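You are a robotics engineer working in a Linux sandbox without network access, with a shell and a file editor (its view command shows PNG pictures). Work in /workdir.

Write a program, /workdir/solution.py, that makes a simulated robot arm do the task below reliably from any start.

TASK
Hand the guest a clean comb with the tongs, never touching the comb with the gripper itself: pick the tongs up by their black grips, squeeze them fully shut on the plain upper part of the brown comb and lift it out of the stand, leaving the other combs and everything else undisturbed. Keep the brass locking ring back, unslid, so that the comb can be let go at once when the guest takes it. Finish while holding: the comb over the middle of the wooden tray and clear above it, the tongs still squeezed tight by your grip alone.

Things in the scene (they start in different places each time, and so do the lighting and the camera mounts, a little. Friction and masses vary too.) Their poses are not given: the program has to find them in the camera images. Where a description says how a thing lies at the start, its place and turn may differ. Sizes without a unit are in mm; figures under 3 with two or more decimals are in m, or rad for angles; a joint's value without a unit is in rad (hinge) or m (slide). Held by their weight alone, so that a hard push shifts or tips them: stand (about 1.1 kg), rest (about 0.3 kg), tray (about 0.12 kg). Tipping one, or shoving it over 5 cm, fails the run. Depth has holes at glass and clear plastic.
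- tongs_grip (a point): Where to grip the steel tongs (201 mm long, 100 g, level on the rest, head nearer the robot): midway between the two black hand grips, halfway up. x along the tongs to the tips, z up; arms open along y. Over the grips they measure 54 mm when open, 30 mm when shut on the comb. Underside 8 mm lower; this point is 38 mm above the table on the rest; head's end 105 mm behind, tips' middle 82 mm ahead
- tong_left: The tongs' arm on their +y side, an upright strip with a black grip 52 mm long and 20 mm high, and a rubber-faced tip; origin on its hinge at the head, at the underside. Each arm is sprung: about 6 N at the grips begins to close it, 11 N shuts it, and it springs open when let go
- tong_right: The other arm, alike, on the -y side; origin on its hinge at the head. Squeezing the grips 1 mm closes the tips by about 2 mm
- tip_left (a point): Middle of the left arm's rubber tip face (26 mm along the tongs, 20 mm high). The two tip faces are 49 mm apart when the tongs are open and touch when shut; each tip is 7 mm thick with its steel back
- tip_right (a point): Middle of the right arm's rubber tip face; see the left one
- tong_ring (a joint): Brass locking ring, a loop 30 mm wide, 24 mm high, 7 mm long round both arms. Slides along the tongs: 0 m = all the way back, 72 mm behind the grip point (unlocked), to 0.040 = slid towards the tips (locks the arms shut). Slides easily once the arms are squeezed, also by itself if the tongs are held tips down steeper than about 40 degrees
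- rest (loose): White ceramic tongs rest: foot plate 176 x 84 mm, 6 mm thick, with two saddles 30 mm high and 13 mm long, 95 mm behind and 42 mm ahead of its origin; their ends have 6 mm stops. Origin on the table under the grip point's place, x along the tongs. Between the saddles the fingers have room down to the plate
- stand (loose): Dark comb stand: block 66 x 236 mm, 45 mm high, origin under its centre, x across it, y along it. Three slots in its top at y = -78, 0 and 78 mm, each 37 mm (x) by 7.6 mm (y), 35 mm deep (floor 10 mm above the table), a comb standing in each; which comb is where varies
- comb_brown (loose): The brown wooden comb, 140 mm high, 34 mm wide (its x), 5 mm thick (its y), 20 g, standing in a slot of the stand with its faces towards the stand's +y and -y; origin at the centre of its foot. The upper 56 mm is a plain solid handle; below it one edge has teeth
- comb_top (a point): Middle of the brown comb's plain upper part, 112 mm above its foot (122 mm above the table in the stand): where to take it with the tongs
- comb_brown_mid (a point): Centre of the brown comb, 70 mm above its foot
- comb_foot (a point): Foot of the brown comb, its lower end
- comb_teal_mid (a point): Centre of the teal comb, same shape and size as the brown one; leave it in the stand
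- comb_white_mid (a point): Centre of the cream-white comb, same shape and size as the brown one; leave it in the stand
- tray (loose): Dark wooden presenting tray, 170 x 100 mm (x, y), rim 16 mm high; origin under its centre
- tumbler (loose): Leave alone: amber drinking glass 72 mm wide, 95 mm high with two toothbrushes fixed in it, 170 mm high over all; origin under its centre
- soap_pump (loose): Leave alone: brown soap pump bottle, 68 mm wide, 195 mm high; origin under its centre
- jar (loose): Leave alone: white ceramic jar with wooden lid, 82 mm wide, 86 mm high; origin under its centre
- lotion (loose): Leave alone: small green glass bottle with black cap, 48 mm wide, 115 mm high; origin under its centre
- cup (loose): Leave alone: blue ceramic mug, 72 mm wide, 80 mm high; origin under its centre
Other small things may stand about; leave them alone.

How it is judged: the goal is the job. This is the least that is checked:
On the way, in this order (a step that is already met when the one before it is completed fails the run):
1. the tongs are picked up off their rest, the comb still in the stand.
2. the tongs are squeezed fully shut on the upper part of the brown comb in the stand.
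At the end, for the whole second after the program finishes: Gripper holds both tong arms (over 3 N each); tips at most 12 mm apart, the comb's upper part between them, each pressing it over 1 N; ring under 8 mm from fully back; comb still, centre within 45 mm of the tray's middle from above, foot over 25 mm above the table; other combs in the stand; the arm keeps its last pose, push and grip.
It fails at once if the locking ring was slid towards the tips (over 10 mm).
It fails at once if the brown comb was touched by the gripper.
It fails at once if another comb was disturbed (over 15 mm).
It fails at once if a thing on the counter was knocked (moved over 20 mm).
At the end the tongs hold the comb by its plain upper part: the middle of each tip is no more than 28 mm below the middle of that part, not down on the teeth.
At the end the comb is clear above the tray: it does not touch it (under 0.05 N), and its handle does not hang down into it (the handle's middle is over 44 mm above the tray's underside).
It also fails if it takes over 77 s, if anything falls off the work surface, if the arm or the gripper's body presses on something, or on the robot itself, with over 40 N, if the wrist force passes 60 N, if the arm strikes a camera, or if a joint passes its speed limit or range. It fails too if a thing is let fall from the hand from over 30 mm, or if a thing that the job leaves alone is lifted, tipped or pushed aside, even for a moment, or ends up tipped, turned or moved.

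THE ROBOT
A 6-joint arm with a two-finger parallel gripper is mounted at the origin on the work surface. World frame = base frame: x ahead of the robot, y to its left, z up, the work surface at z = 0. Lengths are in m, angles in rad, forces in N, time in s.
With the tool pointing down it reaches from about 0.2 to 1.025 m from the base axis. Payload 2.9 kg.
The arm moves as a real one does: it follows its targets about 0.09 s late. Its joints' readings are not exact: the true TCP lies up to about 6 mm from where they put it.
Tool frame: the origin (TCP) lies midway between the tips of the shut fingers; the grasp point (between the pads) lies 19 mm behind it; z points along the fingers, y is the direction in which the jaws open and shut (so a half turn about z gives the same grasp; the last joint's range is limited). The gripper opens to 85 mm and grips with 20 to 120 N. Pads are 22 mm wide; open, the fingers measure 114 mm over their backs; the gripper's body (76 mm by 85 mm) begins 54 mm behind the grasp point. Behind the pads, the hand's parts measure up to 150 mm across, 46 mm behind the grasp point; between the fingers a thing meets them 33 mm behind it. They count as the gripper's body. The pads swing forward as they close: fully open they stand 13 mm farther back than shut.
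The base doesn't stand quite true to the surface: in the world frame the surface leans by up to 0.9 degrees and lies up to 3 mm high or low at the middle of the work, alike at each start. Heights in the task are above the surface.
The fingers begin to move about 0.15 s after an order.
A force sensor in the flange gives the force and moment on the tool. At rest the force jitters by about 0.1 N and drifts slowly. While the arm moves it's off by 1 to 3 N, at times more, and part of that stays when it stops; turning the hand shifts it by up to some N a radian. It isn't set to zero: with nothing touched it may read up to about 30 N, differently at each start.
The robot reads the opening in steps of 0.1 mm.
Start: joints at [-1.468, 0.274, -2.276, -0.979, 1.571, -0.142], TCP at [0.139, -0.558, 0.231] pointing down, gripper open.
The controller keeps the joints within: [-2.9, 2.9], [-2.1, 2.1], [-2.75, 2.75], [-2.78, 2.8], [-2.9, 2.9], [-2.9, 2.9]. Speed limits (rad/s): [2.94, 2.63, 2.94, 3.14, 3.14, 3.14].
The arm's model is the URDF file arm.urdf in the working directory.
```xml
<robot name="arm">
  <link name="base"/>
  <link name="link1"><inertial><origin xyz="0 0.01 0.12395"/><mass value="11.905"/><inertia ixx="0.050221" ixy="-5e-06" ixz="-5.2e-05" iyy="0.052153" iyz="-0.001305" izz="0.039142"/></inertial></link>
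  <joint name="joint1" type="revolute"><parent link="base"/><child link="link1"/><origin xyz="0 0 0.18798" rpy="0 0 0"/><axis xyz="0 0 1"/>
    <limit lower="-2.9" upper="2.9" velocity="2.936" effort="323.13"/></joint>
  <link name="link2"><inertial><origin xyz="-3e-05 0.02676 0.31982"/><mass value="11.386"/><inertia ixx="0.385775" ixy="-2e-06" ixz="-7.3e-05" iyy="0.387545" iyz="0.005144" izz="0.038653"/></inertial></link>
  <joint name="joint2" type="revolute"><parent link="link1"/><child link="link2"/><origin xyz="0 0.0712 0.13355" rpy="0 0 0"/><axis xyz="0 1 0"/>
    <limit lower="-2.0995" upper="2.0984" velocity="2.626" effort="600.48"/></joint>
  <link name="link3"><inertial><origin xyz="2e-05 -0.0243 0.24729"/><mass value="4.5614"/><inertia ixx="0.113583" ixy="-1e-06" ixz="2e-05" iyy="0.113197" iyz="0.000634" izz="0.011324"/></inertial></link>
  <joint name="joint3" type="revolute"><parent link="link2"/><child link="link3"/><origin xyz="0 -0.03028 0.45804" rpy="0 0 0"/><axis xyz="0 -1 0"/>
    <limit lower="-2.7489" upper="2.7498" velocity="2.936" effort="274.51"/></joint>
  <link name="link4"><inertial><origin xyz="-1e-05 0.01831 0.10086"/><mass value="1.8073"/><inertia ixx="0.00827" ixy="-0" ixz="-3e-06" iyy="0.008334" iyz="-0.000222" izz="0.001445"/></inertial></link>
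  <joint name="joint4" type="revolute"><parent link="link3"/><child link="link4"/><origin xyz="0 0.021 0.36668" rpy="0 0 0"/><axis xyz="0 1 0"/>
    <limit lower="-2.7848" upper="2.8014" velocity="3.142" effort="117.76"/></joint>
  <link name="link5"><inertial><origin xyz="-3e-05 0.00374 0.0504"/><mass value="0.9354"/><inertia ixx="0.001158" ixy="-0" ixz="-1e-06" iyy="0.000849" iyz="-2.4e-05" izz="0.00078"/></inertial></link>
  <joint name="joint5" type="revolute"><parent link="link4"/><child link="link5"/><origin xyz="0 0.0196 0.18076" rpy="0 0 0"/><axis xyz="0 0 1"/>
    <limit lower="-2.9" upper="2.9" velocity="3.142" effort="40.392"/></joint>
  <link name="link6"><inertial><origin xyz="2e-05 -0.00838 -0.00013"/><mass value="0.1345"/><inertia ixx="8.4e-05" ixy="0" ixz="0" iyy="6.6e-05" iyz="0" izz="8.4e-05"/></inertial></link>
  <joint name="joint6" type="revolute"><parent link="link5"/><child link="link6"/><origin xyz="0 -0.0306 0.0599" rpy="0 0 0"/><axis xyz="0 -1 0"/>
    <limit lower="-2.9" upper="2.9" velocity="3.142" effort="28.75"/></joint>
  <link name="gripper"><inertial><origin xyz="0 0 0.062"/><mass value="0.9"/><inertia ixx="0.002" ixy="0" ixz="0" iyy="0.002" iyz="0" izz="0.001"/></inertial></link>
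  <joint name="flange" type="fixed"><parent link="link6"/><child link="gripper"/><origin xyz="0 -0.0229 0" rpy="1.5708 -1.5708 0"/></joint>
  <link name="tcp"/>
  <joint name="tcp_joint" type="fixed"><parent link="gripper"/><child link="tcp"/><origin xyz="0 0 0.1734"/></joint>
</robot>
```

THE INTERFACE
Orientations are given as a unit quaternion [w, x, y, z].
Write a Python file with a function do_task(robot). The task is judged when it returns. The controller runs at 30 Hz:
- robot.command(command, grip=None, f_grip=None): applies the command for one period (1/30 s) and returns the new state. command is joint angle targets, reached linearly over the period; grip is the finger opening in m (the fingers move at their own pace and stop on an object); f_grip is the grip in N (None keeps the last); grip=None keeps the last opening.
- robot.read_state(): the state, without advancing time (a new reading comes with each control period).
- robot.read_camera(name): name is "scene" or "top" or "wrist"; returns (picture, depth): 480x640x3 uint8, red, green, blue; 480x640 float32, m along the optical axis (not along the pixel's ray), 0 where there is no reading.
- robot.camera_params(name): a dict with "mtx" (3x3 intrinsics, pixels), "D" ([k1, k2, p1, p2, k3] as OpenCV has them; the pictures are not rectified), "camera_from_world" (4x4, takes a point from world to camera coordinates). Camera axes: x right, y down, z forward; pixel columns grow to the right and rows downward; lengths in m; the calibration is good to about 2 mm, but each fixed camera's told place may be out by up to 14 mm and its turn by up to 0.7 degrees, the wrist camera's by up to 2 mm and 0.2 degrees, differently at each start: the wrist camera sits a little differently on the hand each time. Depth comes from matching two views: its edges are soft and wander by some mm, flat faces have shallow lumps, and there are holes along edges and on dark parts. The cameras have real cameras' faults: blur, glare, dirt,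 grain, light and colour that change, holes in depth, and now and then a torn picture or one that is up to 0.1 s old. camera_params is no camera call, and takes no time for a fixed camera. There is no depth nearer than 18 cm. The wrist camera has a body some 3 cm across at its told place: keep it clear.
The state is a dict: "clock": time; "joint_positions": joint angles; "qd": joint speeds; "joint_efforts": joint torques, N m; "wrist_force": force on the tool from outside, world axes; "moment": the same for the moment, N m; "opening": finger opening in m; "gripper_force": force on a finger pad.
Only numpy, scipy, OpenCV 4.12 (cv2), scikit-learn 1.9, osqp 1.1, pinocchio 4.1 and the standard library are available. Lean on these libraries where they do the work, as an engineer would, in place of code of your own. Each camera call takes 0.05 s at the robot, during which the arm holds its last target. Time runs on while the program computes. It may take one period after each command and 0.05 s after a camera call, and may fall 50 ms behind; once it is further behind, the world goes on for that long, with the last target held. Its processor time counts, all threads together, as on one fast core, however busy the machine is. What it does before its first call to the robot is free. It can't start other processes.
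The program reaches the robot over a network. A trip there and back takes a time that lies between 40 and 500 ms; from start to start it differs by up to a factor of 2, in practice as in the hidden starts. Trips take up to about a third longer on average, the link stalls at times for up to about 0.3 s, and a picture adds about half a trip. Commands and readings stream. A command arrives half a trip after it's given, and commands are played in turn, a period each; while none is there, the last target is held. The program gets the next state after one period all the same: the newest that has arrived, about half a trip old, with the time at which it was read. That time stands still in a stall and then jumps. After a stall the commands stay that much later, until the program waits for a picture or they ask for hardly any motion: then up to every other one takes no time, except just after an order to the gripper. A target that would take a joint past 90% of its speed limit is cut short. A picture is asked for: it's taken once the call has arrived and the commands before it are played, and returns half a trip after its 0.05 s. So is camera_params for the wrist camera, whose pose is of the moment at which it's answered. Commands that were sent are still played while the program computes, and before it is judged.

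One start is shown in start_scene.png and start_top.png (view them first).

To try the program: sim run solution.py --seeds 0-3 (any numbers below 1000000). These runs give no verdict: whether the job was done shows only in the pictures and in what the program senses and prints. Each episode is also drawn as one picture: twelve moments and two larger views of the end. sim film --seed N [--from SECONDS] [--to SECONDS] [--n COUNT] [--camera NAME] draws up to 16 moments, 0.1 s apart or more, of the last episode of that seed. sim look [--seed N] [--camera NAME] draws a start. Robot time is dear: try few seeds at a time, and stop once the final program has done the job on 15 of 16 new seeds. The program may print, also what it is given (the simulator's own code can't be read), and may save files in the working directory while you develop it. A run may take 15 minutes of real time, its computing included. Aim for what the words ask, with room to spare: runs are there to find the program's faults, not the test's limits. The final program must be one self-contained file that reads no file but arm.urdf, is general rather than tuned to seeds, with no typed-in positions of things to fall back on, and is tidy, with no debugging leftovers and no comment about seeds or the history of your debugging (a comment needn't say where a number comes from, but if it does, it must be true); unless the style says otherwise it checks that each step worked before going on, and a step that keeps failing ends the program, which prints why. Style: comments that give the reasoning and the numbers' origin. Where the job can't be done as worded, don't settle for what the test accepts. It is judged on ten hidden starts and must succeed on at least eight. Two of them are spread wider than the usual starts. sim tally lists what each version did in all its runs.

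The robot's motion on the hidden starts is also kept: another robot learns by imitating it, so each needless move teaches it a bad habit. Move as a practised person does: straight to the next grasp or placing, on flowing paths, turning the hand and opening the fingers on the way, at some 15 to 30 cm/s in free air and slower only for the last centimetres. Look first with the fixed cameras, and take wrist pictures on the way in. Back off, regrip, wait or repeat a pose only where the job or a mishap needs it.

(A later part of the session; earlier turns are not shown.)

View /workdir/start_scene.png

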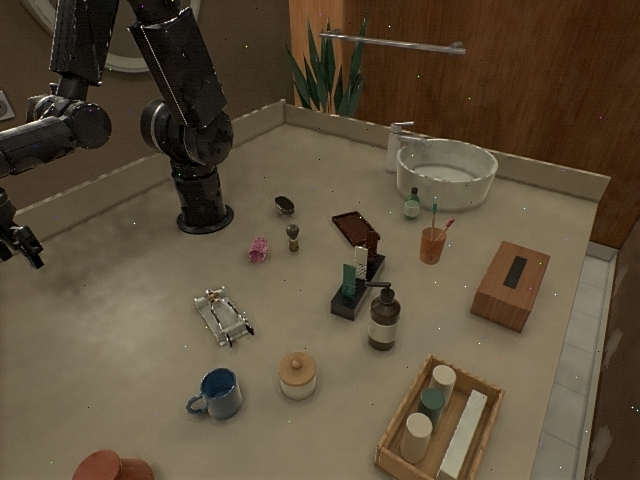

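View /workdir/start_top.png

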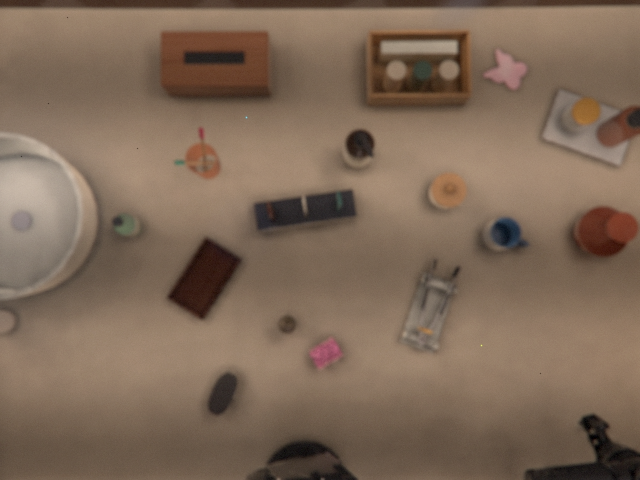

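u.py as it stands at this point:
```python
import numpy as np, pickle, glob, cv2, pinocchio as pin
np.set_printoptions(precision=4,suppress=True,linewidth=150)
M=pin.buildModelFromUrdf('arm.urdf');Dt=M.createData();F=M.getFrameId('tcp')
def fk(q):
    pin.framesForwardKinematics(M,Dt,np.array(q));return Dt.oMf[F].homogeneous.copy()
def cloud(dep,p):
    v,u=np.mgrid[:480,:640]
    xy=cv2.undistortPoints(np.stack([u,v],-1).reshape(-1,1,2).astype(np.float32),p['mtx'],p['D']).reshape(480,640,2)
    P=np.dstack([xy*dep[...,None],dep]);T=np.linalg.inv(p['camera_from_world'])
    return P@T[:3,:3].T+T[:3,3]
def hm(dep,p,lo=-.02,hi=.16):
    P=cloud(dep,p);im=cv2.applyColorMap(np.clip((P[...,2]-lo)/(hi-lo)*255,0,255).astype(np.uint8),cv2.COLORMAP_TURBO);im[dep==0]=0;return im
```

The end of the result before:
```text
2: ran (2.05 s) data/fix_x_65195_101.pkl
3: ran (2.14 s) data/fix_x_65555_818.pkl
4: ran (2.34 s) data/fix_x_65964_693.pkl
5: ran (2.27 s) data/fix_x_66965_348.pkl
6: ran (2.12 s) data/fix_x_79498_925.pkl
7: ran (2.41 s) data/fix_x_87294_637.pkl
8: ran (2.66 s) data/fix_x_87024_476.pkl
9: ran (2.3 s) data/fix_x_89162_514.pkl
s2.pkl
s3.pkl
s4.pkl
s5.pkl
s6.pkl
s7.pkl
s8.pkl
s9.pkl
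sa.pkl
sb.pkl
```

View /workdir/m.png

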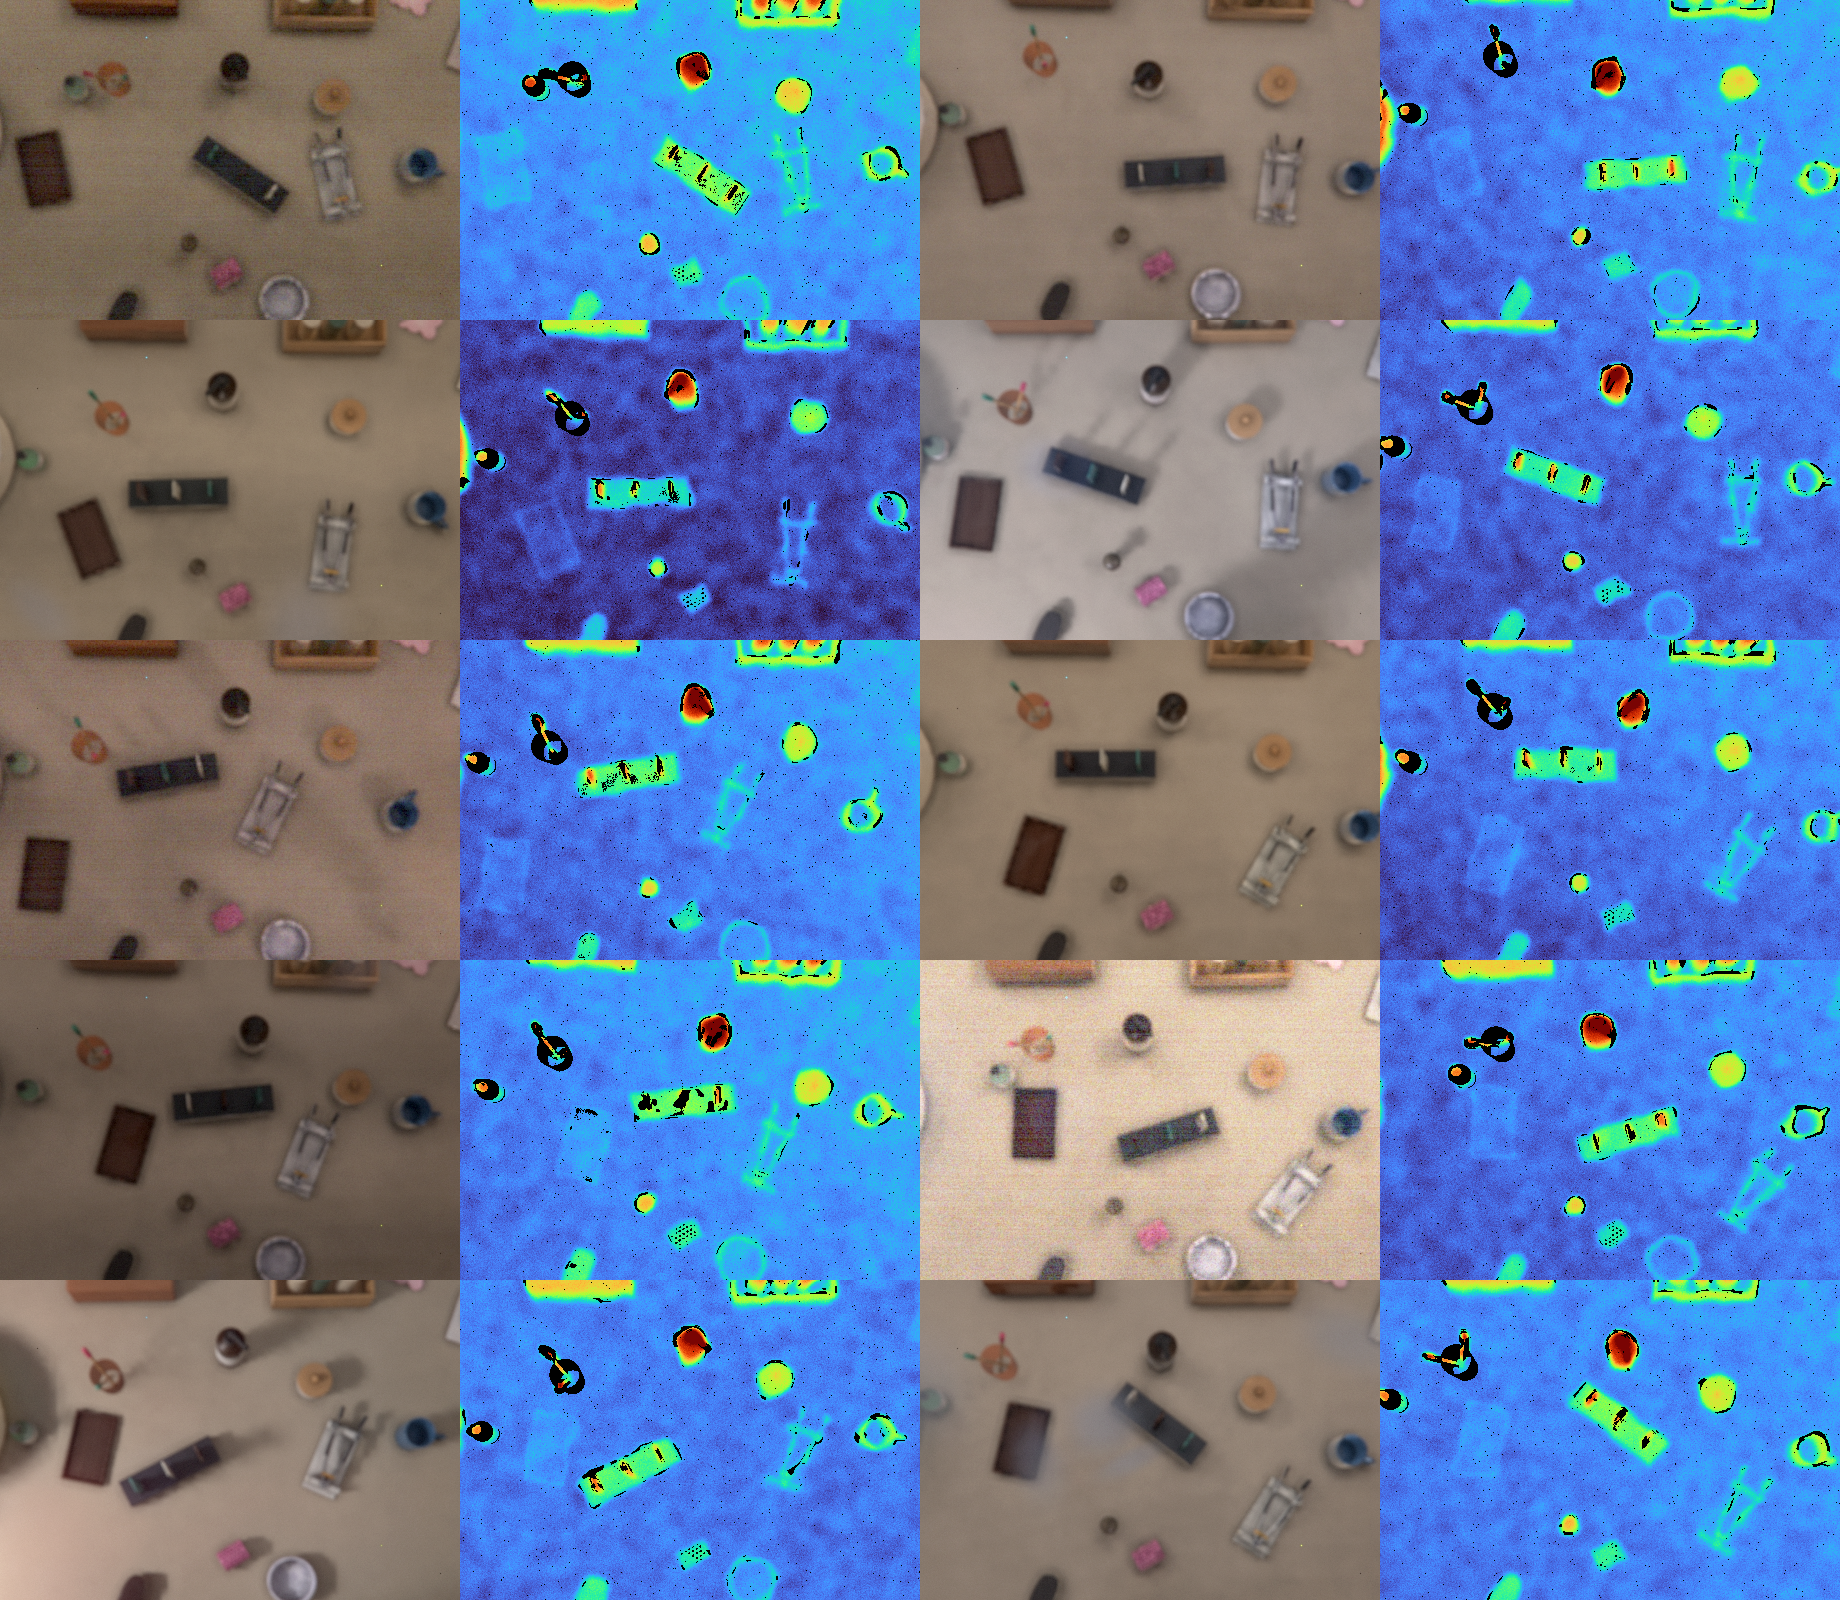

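```bash
cd /workdir; cat > core.py <<'E'
import cv2
import numpy as np
import pinocchio as pin
from scipy.interpolate import BSpline
from scipy.optimize import minimize, least_squares
from scipy.ndimage import map_coordinates
cv2.setNumThreads(1)
DT=1/30
class Failure(Exception): pass

def rot2(yaw):
    c, s = np.cos(yaw), np.sin(yaw)
    return np.array([[c, -s], [s, c]])

def place(pose, local):
    return np.asarray(local) @ rot2(pose[2]).T + pose[:2]

class View:
    def __init__(self, picture, depth, mtx, dist, camera_from_world):
        self.picture, self.depth = picture, depth
        self.mtx, self.k1 = np.asarray(mtx), dist[0]
        self.camera_from_world = np.asarray(camera_from_world)
        self.world_from_camera = np.linalg.inv(self.camera_from_world)
        v, u = np.mgrid[:480, :640].astype(np.float32)
        x, y = (u - self.mtx[0, 2]) / self.mtx[0, 0], (v - self.mtx[1, 2]) / self.mtx[1, 1]
        shrink = depth / (1 + self.k1 * (x * x + y * y))
        local = np.dstack([x * shrink, y * shrink, depth]).astype(np.float32)
        self.points = cv2.transform(local, self.world_from_camera[:3])
        self.valid = depth > 0
        self.plane = self._fit_counter()
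        self.height = (self.points[..., 2] - self.surface(self.points[..., :2])).astype(np.float32)
        self.height[~self.valid] = 0

    def _fit_counter(self):
        p = self.points[::6, ::6][self.valid[::6, ::6]].astype(float)
        p = p[np.abs(p[:, 2]) < 0.05]
        if len(p) < 300:
            raise Failure("no counter")
        a = np.c_[p[:, :2], np.ones(len(p))]
        plane = np.array([0, 0, np.median(p[:, 2])])
        for band in (0.02, 0.012, 0.008, 0.005, 0.004, 0.003):
            near = np.abs(a @ plane - p[:, 2]) < band
            plane = np.linalg.lstsq(a[near], p[near, 2], rcond=None)[0]
        return plane

    def surface(self, xy):
        return xy[..., 0] * self.plane[0] + xy[..., 1] * self.plane[1] + self.plane[2]

    def pixels(self, xy, height):
        p = np.concatenate([xy, (self.surface(xy) + height)[..., None]], -1)
        p = p @ self.camera_from_world[:3, :3].T + self.camera_from_world[:3, 3]
        n = p[..., :2] / p[..., 2:]
        n = n * (1 + self.k1 * (n ** 2).sum(-1, keepdims=True))
        return n * self.mtx.diagonal()[:2] + self.mtx[:2, 2]

    def sample(self, image, xy, height):
        uv = self.pixels(xy, height).astype(np.float32)
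        return cv2.remap(image, uv, None, cv2.INTER_LINEAR, borderMode=cv2.BORDER_REPLICATE)

def grid(x0,x1,y0,y1,cell):
    return np.stack(np.meshgrid(np.arange(x0,x1+cell/2,cell),np.arange(y0,y1+cell/2,cell),indexing='ij'),-1)

def box(xy,cx,cy,sx,sy,soft):
    return np.clip((sx/2-abs(xy[...,0]-cx))/soft+.5,0,1)*np.clip((sy/2-abs(xy[...,1]-cy))/soft+.5,0,1)

def stand_shape(xy,soft): return box(xy,0,0,.066,.236,soft)
def tray_shape(xy,soft): return box(xy,0,0,.170,.100,soft)
def tongs_shape(xy,soft):
    x,y=xy[...,0],abs(xy[...,1])
    arm=np.clip((.004-abs(y-(.024+.085*x)))/soft+.5,0,1)*box(xy,-.005,0,.2,1,soft)
    sad=np.maximum(box(xy,-.095,0,.013,.07,soft),box(xy,.042,0,.013,.08,soft))
    return np.maximum(arm,.8*sad)

def search(image, cells, shape, size, yaws):
    cell=cells[1,0,0]-cells[0,0,0]
    r=int(np.hypot(*size)/2/cell)+1
    local=grid(-r*cell,r*cell,-r*cell,r*cell,cell)
    best=(-1,None)
    for yaw in yaws:
        xy=local@rot2(yaw)
        window=box(xy,0,0,*size,cell)
        t=shape(xy,2*cell)
        t=(t-(t*window).sum()/window.sum())*window
        num=cv2.matchTemplate(image,t.astype(np.float32),cv2.TM_CCORR)
        w=window.astype(np.float32)
        s1=cv2.matchTemplate(image,w,cv2.TM_CCORR);s2=cv2.matchTemplate(image*image,w,cv2.TM_CCORR)
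        var=np.maximum(s2-s1*s1/w.sum(),0)+w.sum()*.05**2
        score=num/np.sqrt(var*(t*t).sum())
        i,j=np.unravel_index(score.argmax(),score.shape)
        if score[i,j]>best[0]: best=(score[i,j],np.r_[cells[i+r,j+r],yaw])
    return best

def survey(top):
    cells=grid(.08,.95,-.72,.72,.005)
    yaws=np.radians(np.arange(-90,90,6))
    valid=top.valid.astype(np.float32)
    h=cv2.GaussianBlur(top.height,(0,0),1)/np.maximum(cv2.GaussianBlur(valid,(0,0),1),1e-3)
    grey=cv2.GaussianBlur(cv2.cvtColor(top.picture,cv2.COLOR_RGB2GRAY).astype(np.float32),(0,0),1)
    bg=cv2.resize(cv2.medianBlur(cv2.resize(grey,(80,60),interpolation=cv2.INTER_AREA).astype(np.uint8),21),(640,480)).astype(np.float32)
    dark=np.clip(1-grey/(bg+1),0,.5)*2
    st=top.sample(dark*np.clip(h/.03,0,1),cells,.045)
    tr=top.sample(dark*np.clip((.035-h)/.015,0,1),cells,.012)
    tg=top.sample(np.clip(h/.035,0,1.5),cells,.038)
    return search(st,cells,stand_shape,(.096,.266),yaws),search(tr,cells,tray_shape,(.2,.13),yaws),search(tg,cells,tongs_shape,(.23,.11),yaws)
E
cat > t1.py <<'E'
from u import *
from core import *
import time
R=[]
for f in sorted(glob.glob('data/s*')):
    d=pickle.load(open(f,'rb'));(im,dep),p=d['top']
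    t=time.process_time();v=View(im,dep,p['mtx'],p['D'],p['camera_from_world']);t1=time.process_time();r=survey(v);print(f,t1-t,time.process_time()-t1,v.plane,*[(round(float(a),2),b) for a,b in r])
    im=im[...,::-1].copy()
    for (s,pose),(a,b),z in zip(r,[(.033,.118),(.085,.05),(.1,.03)],[.045,.016,.04]):
        cv2.polylines(im,[v.pixels(place(pose,[[a,b],[a,-b],[-a,-b],[-a,b]]),z).astype(np.int32)],1,(0,255,0))
    R.append(im[80:400,100:560])
cv2.imwrite('m.png',np.vstack([np.hstack(R[i:i+5]) for i in range(0,10,5)]))
E
python3 t1.py
```

View /workdir/m.png

```text
data/s2.pkl 0.596260182 0.5247034930000001 [ 0.0159 -0.0066  0.0069] (0.93, array([ 0.54  , -0.08  , -0.6283])) (0.9, array([0.555 , 0.39  , 0.2094])) (0.64, array([ 0.56  , -0.305 ,  0.2094]))
data/s3.pkl 0.042206160000000104 0.5467453629999999 [ 0.0092 -0.0165  0.0037] (0.97, array([ 0.52  , -0.095 ,  0.1047])) (0.94, array([0.53  , 0.335 , 0.3142])) (0.66, array([ 0.52  , -0.35  , -0.1047]))
data/s4.pkl 0.41554902199999955 0.5313506660000007 [ 0.0081 -0.0057 -0.0127] (0.91, array([0.54, 0.09, 0.  ])) (0.95, array([0.43  , 0.305 , 0.4189])) (0.69, array([ 0.43  , -0.275 , -0.1047]))
data/s5.pkl 0.03485988899999981 0.4788225050000001 [ 0.0096 -0.0077 -0.004 ] (0.93, array([ 0.57  ,  0.075 , -0.3142])) (0.95, array([ 0.49  ,  0.355 , -0.1047])) (0.66, array([ 0.51  , -0.36  , -0.1047]))
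data/s6.pkl 0.04381355199999959 0.49412755799999974 [ 0.0124 -0.0153  0.0007] (0.93, array([0.625 , 0.085 , 0.2094])) (0.94, array([ 0.395 ,  0.375 , -0.1047])) (0.66, array([ 0.565 , -0.16  , -0.4189]))
data/s7.pkl 0.08470302599999968 0.539240318 [ 0.0193 -0.0097 -0.0061] (0.92, array([0.65 , 0.075, 0.   ])) (0.93, array([ 0.435 ,  0.235 , -0.3142])) (0.66, array([ 0.45  , -0.335 , -0.5236]))
data/s8.pkl 0.03463777899999965 0.5002419180000004 [ 0.0106 -0.0118  0.0067] (0.96, array([ 0.605 , -0.055 ,  0.1047])) (0.93, array([ 0.505 ,  0.175 , -0.2094])) (0.66, array([ 0.51  , -0.265 , -0.4189]))
data/s9.pkl 0.0286507579999995 0.5850449910000002 [ 0.012  -0.0102 -0.0013] (0.94, array([ 0.55  , -0.09  ,  0.3142])) (0.95, array([0.59, 0.23, 0.  ])) (0.7, array([ 0.415, -0.385, -0.733]))
data/sa.pkl 0.04097950499999925 0.4903716890000007 [0.0063 0.0006 0.0043] (0.92, array([0.49  , 0.105 , 0.4189])) (0.91, array([ 0.55  ,  0.295 , -0.2094])) (0.66, array([ 0.535 , -0.29  , -0.4189]))
data/sb.pkl 0.03630798699999893 0.491539297000001 [ 0.0083 -0.0071  0.0059] (0.93, array([ 0.61 , -0.08 , -0.733])) (0.92, array([ 0.58  ,  0.245 , -0.2094])) (0.66, array([ 0.415 , -0.345 , -0.5236]))
```

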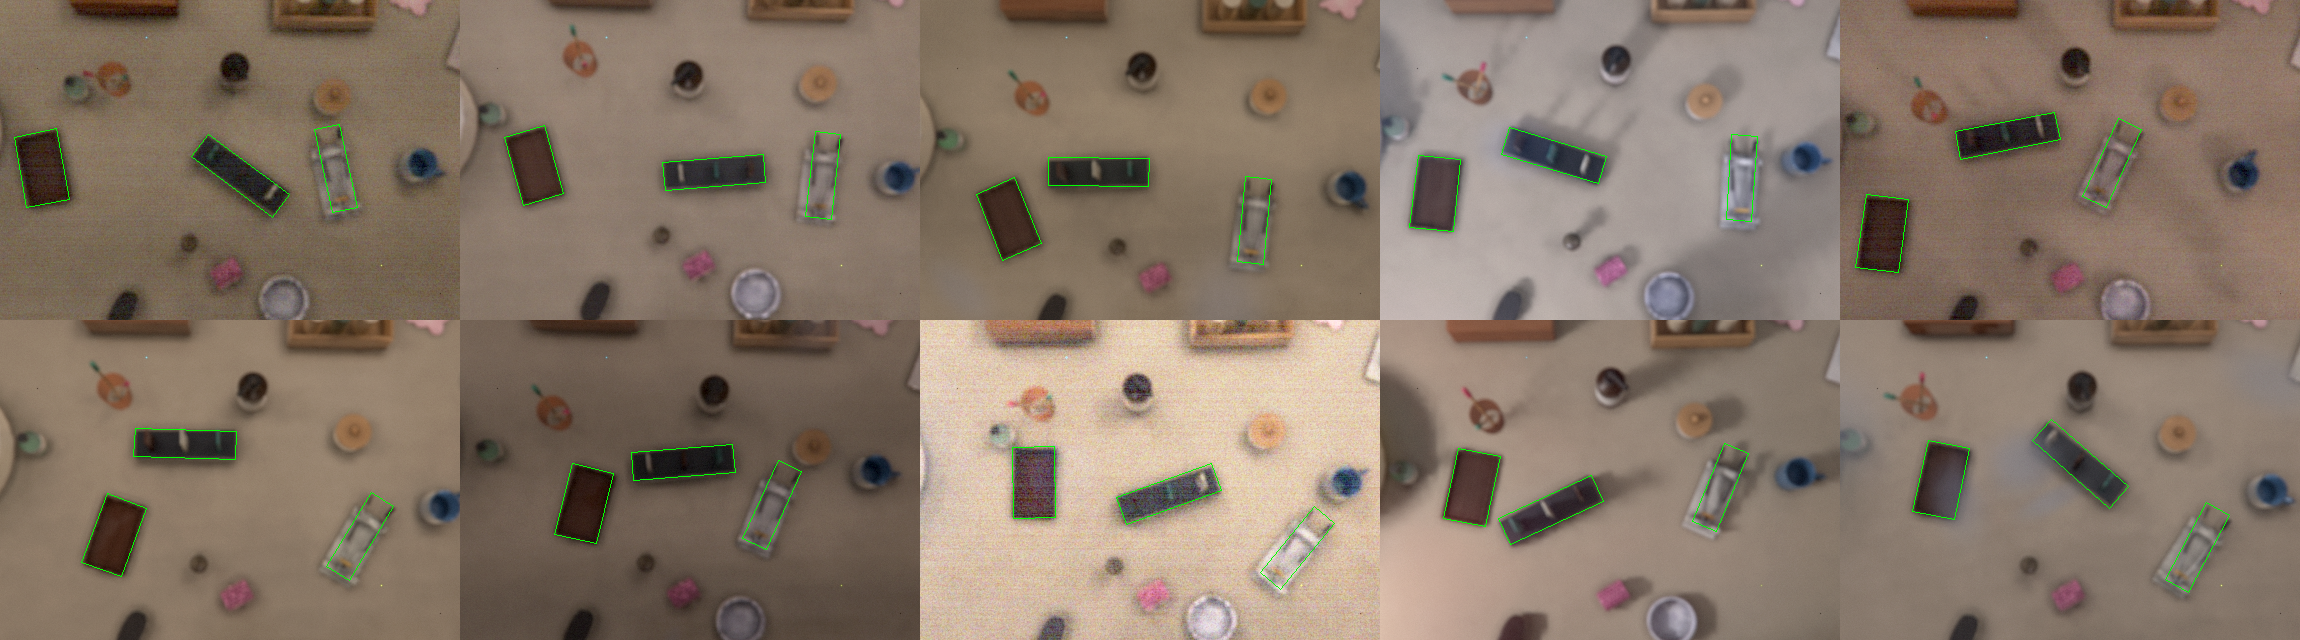

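```bash
cd /workdir; cat > ex.py <<'E'
exec(open('core.py').read())
import pickle,time
M=pin.buildModelFromUrdf('arm.urdf');Dt=M.createData();F=M.getFrameId('tcp')
def fk(q):
    pin.framesForwardKinematics(M,Dt,q);return Dt.oMf[F].copy()
def ik(p,q):
    c,s=np.cos(p[3]),np.sin(p[3]);T=pin.SE3(np.array([[c,s,0],[s,-c,0],[0,0,-1.]]),p[:3].copy())
    for _ in range(10):
        e=pin.log(fk(q).actInv(T)).vector
        if abs(e).max()<1e-6:break
        q=q+np.linalg.solve(pin.computeFrameJacobian(M,Dt,q,F),e)
    return q
def do_task(robot):
    log=[]
    s=robot.read_state();q=np.array(s['joint_positions']);T=fk(q)
    cur=np.r_[T.translation,np.arctan2(T.rotation[1,0],T.rotation[0,0])]
    def go(p,t):
        nonlocal q,cur
        n=int(t*30)
        for i in range(1,n+1):
            u=i/n;q=ik(cur+(p-cur)*(10*u**3-15*u**4+6*u**5),q);robot.command(q)
        for i in range(5):robot.command(q)
        cur=p
    def snap(n):
        im=robot.read_camera(n);p=robot.camera_params(n);log.append((n,im,p,q,robot.read_state()));return View(*im,p['mtx'],p['D'],p['camera_from_world'])
    (_,st),(_,tr),(_,tg)=survey(snap('top'))
    go(np.r_[place(tg,[-.07,0]),.14,tg[2]],2.2);snap('wrist')
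    go(np.r_[place(tg,[-.05,0]),.10,tg[2]],.7);snap('wrist')
    go(np.r_[place(tg,[-.05,0]),.21,tg[2]],.8)
    go(np.r_[place(st,[-.16,0]),.21,st[2]],2);snap('wrist')
    pickle.dump((log,st,tr,tg),open(f'data/ex_{int(st[0]*1000)}.pkl','wb'))
E
sim run ex.py --seeds 8-9
python3 -c "
from u import *
R=[]
for f in sorted(glob.glob('data/ex*')):
    L=pickle.load(open(f,'rb'))[0][1:]
    R.append(np.hstack([l[1][0][...,::-1] for l in L]))
    R.append(np.hstack([hm(l[1][1],l[2],-.01,h) for l,h in zip(L,[.06,.06,.16])]))
    for l in L: print(np.linalg.inv(fk(l[3]))@np.linalg.inv(l[2]['camera_from_world']))
cv2.imwrite('m.png',np.vstack(R))
"
```

View /workdir/m.png

```text
seed 8: ran (10.72 s, 0.17 s of it while the program computed)
  peaks (forces smoothed over 0.04 s; joint_speed as a share of its limit): {'wrist_N': 2.5, 'joint_speed': 0.35}
seed 9: ran (10.01 s, 0.13 s of it while the program computed)
  peaks (forces smoothed over 0.04 s; joint_speed as a share of its limit): {'wrist_N': 1.38, 'joint_speed': 0.37}
seed 8 drawn, picture: /workdir/pics/film_12_8.png
seed 9 drawn, picture: /workdir/pics/film_12_9.png
2 run
[[ 0.0005 -0.9547 -0.2977  0.0762]
 [ 1.      0.0009 -0.0012 -0.0014]
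 [ 0.0014 -0.2977  0.9547 -0.1433]
 [ 0.      0.      0.      1.    ]]
[[ 0.0007 -0.9541 -0.2996  0.0762]
 [ 1.      0.0012 -0.0015 -0.0016]
 [ 0.0018 -0.2996  0.9541 -0.142 ]
 [ 0.      0.      0.      1.    ]]
[[ 0.0005 -0.9546 -0.2978  0.0765]
 [ 1.      0.0009 -0.0012 -0.0013]
 [ 0.0014 -0.2978  0.9546 -0.1432]
 [ 0.      0.      0.      1.    ]]
[[ 0.0007 -0.9548 -0.2972  0.0766]
 [ 1.      0.0011 -0.001  -0.0011]
 [ 0.0013 -0.2972  0.9548 -0.1434]
 [ 0.      0.      0.      1.    ]]
[[ 0.0008 -0.9546 -0.2978  0.0768]
 [ 1.      0.0012 -0.0011 -0.0015]
 [ 0.0014 -0.2978  0.9546 -0.1429]
 [ 0.      0.      0.      1.    ]]
[[ 0.0005 -0.9546 -0.2978  0.0765]
 [ 1.      0.0009 -0.0012 -0.0013]
 [ 0.0014 -0.2978  0.9546 -0.1431]
 [ 0.      0.      0.      1.    ]]
```

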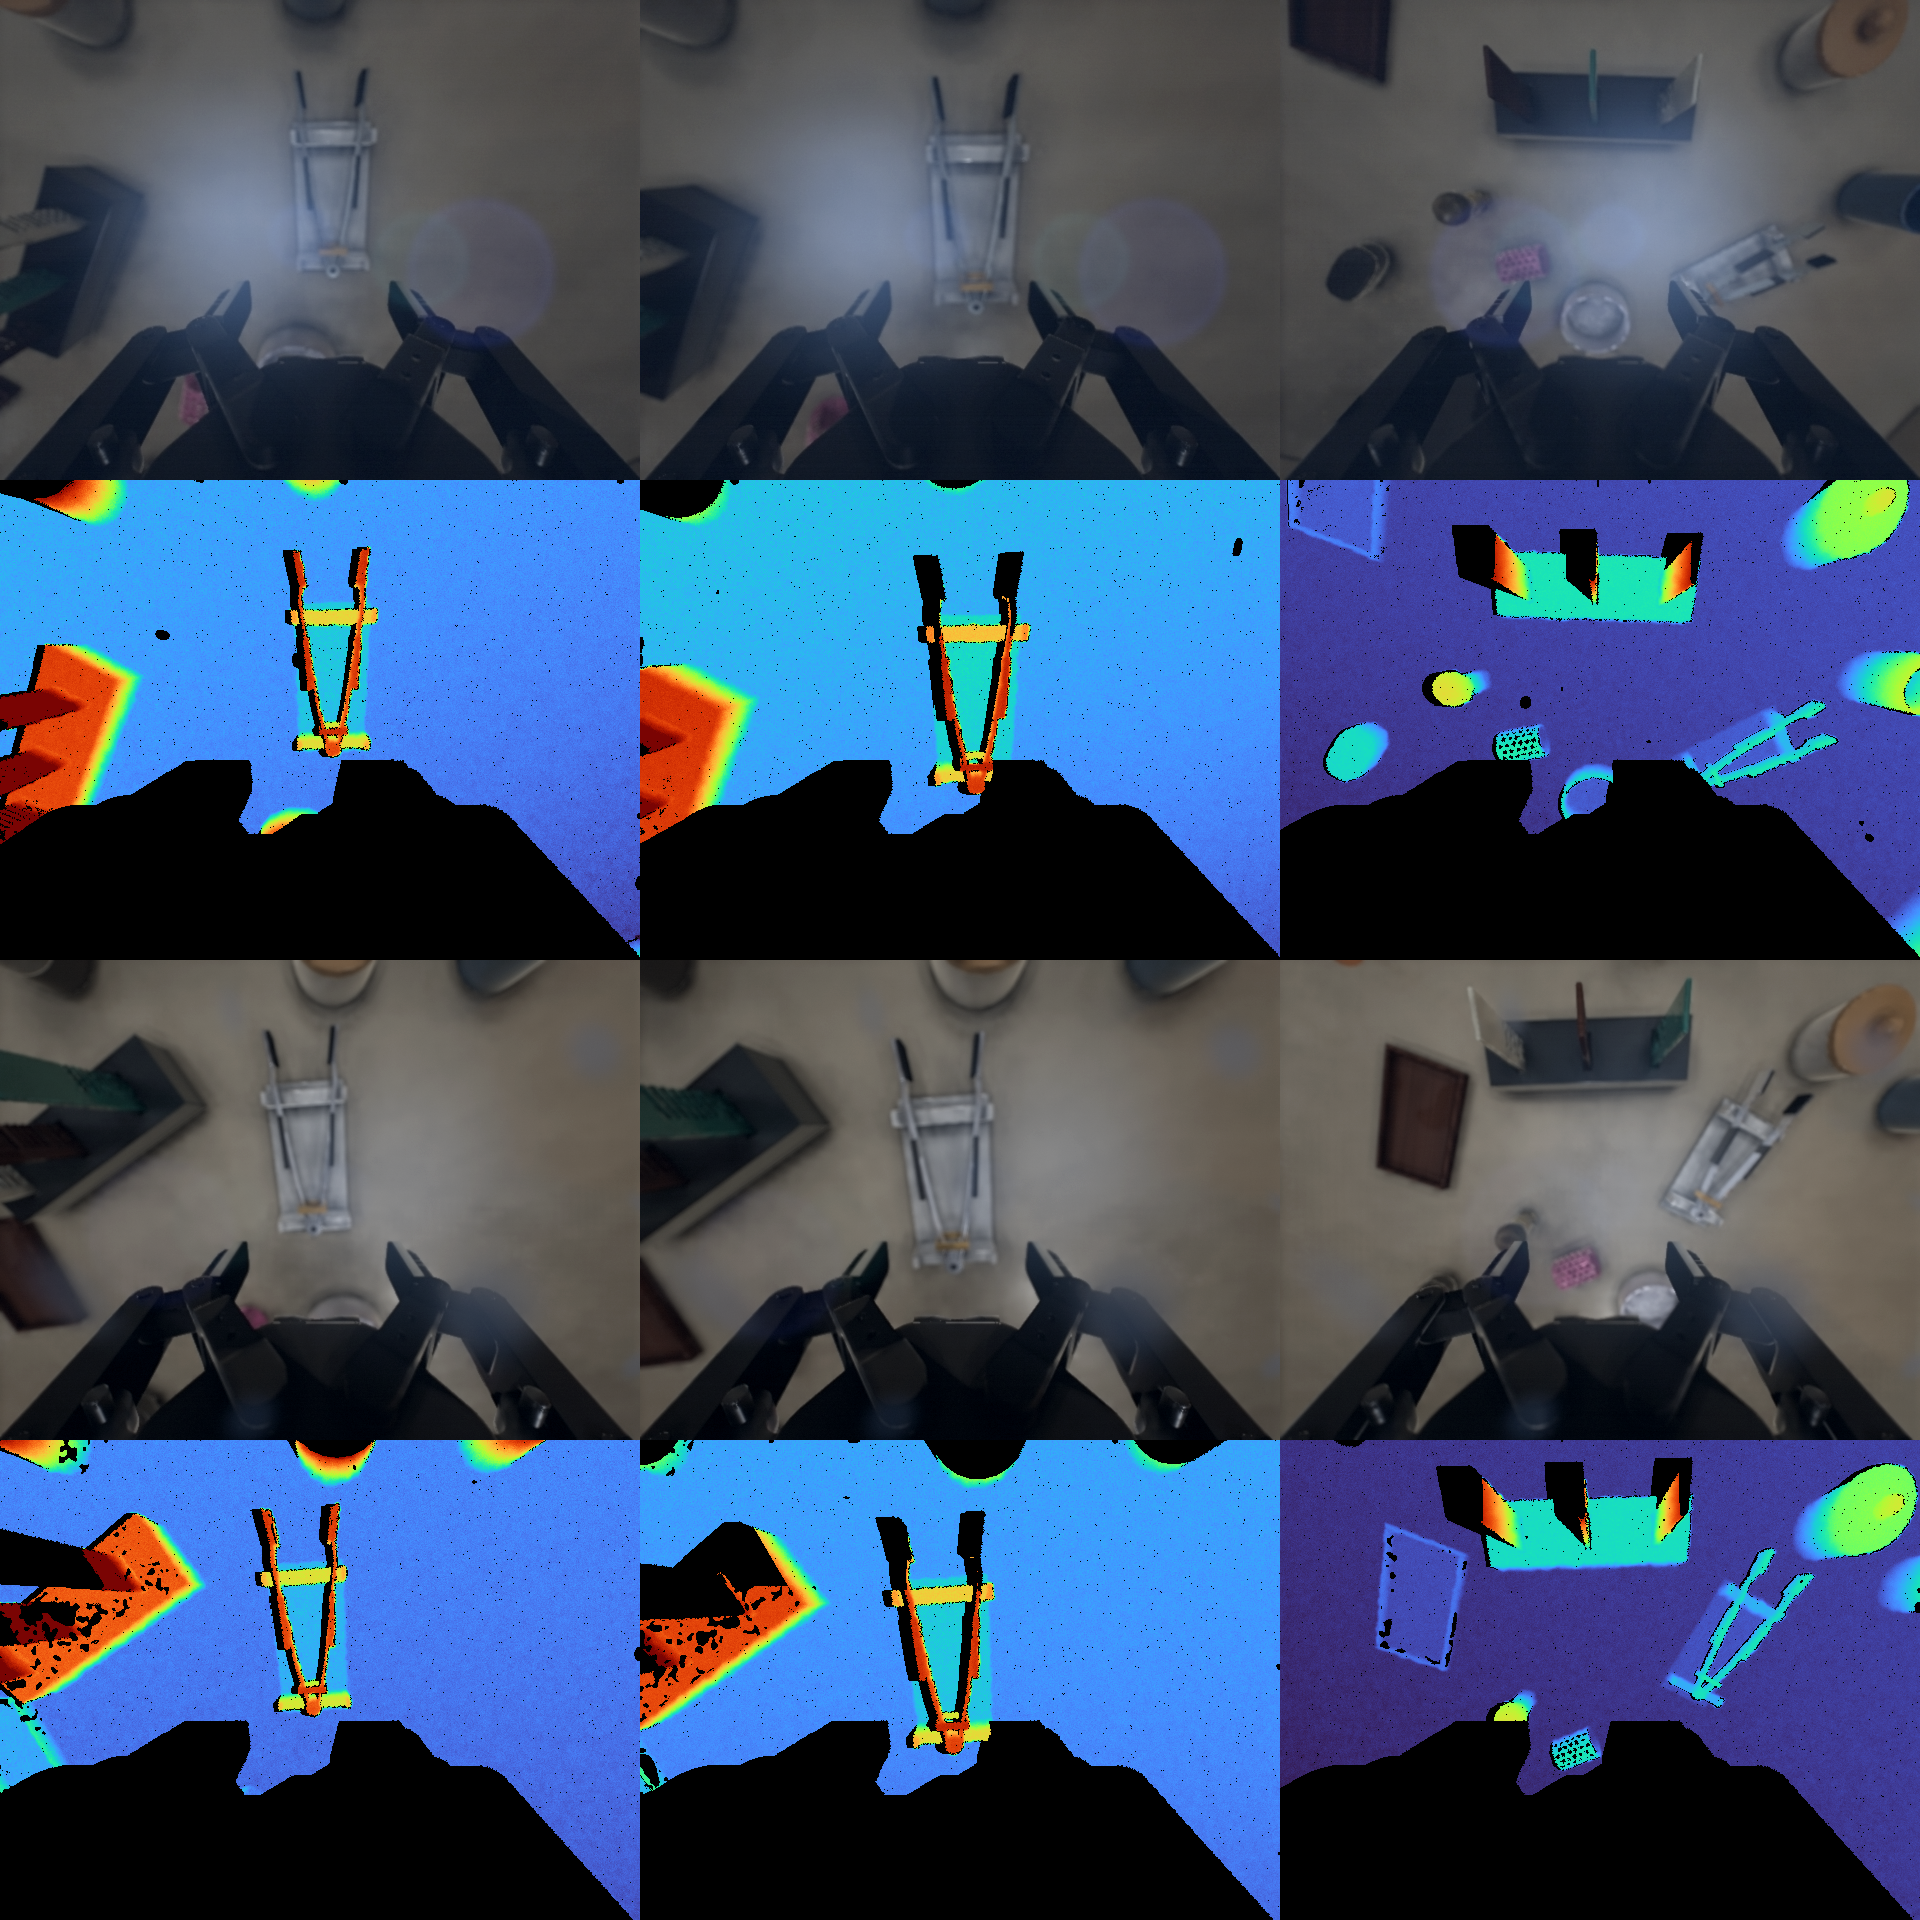

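```bash
cd /workdir; cat > t2.py <<'E'
from u import *
from core import *
R=[];S=[]
for f in sorted(glob.glob('data/ex*')):
    L,st,tr,tg=pickle.load(open(f,'rb'))
    for l in L[1:]: print(np.linalg.inv(fk(l[4]['joint_positions']))[:3]@np.linalg.inv(l[2]['camera_from_world'])[:,3], l[4]['joint_positions']-l[3])
    l=L[1];p=l[2];v=View(*l[1],p['mtx'],p['D'],p['camera_from_world']);print(v.plane)
    g=place(tg,grid(-.13,.12,-.07,.07,.00033))
    a=v.sample(v.picture,g,.046)[...,::-1];a=cv2.normalize(a,None,0,255,cv2.NORM_MINMAX)
    b=np.zeros_like(a);P=v.points[v.valid];h=v.height[v.valid];xy=(P[:,:2]-tg[:2])@rot2(tg[2])
    col=cv2.applyColorMap(np.clip(h/.055*255,0,255).astype(np.uint8)[:,None],cv2.COLORMAP_TURBO)[:,0]
    for k in np.argsort(h):
        if h[k]>.003 and abs(xy[k]).max()<.14: cv2.circle(b,(int((xy[k,1]+.07)/.00033),int((xy[k,0]+.13)/.00033)),2,col[k].tolist(),-1)
    R+=[a,b]
    l=L[3];p=l[2];v=View(*l[1],p['mtx'],p['D'],p['camera_from_world']);print(v.plane)
    g=place(st,grid(-.07,.07,-.14,.14,.00033))
    a=v.sample(v.picture,g,.045)[...,::-1];a=cv2.normalize(a,None,0,255,cv2.NORM_MINMAX)
    b=np.zeros_like(a);P=v.points[v.valid];h=v.height[v.valid];xy=(P[:,:2]-st[:2])@rot2(st[2])
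    col=cv2.applyColorMap(np.clip(h/.15*255,0,255).astype(np.uint8)[:,None],cv2.COLORMAP_TURBO)[:,0]
    for k in np.argsort(h):
        if h[k]>.003 and abs(xy[k]).max()<.14: cv2.circle(b,(int((xy[k,1]+.14)/.00033),int((xy[k,0]+.07)/.00033)),2,col[k].tolist(),-1)
    S+=[np.hstack([a,b])]
A=np.hstack(R);B=np.vstack(S);w=min(A.shape[1],B.shape[1])
cv2.imwrite('m.png',np.vstack([A[:,:w],B[:,:w]]))
E
python3 t2.py
```

View /workdir/m.png

```text
[ 0.0765 -0.0015 -0.1431] [-0.0002 -0.0006 -0.0006 -0.0001  0.     -0.0001]
[ 0.0765 -0.0015 -0.1432] [ 0.0001  0.0018 -0.0003 -0.0001  0.     -0.    ]
[ 0.0765 -0.0015 -0.1432] [-0.0002  0.0001  0.0002  0.0001  0.      0.    ]
[ 0.0112 -0.0021 -0.0024]
[ 0.0089 -0.0022 -0.0028]
[ 0.0764 -0.0015 -0.1431] [-0.0007 -0.0002  0.0004 -0.0001  0.     -0.0008]
[ 0.0765 -0.0015 -0.1431] [ 0.0001  0.001   0.0009 -0.0001  0.0001 -0.0001]
[ 0.0765 -0.0015 -0.1431] [-0.0002  0.0002  0.0002 -0.     -0.     -0.    ]
[ 0.0067 -0.0024 -0.0033]
[ 0.005  -0.0043 -0.0044]
```

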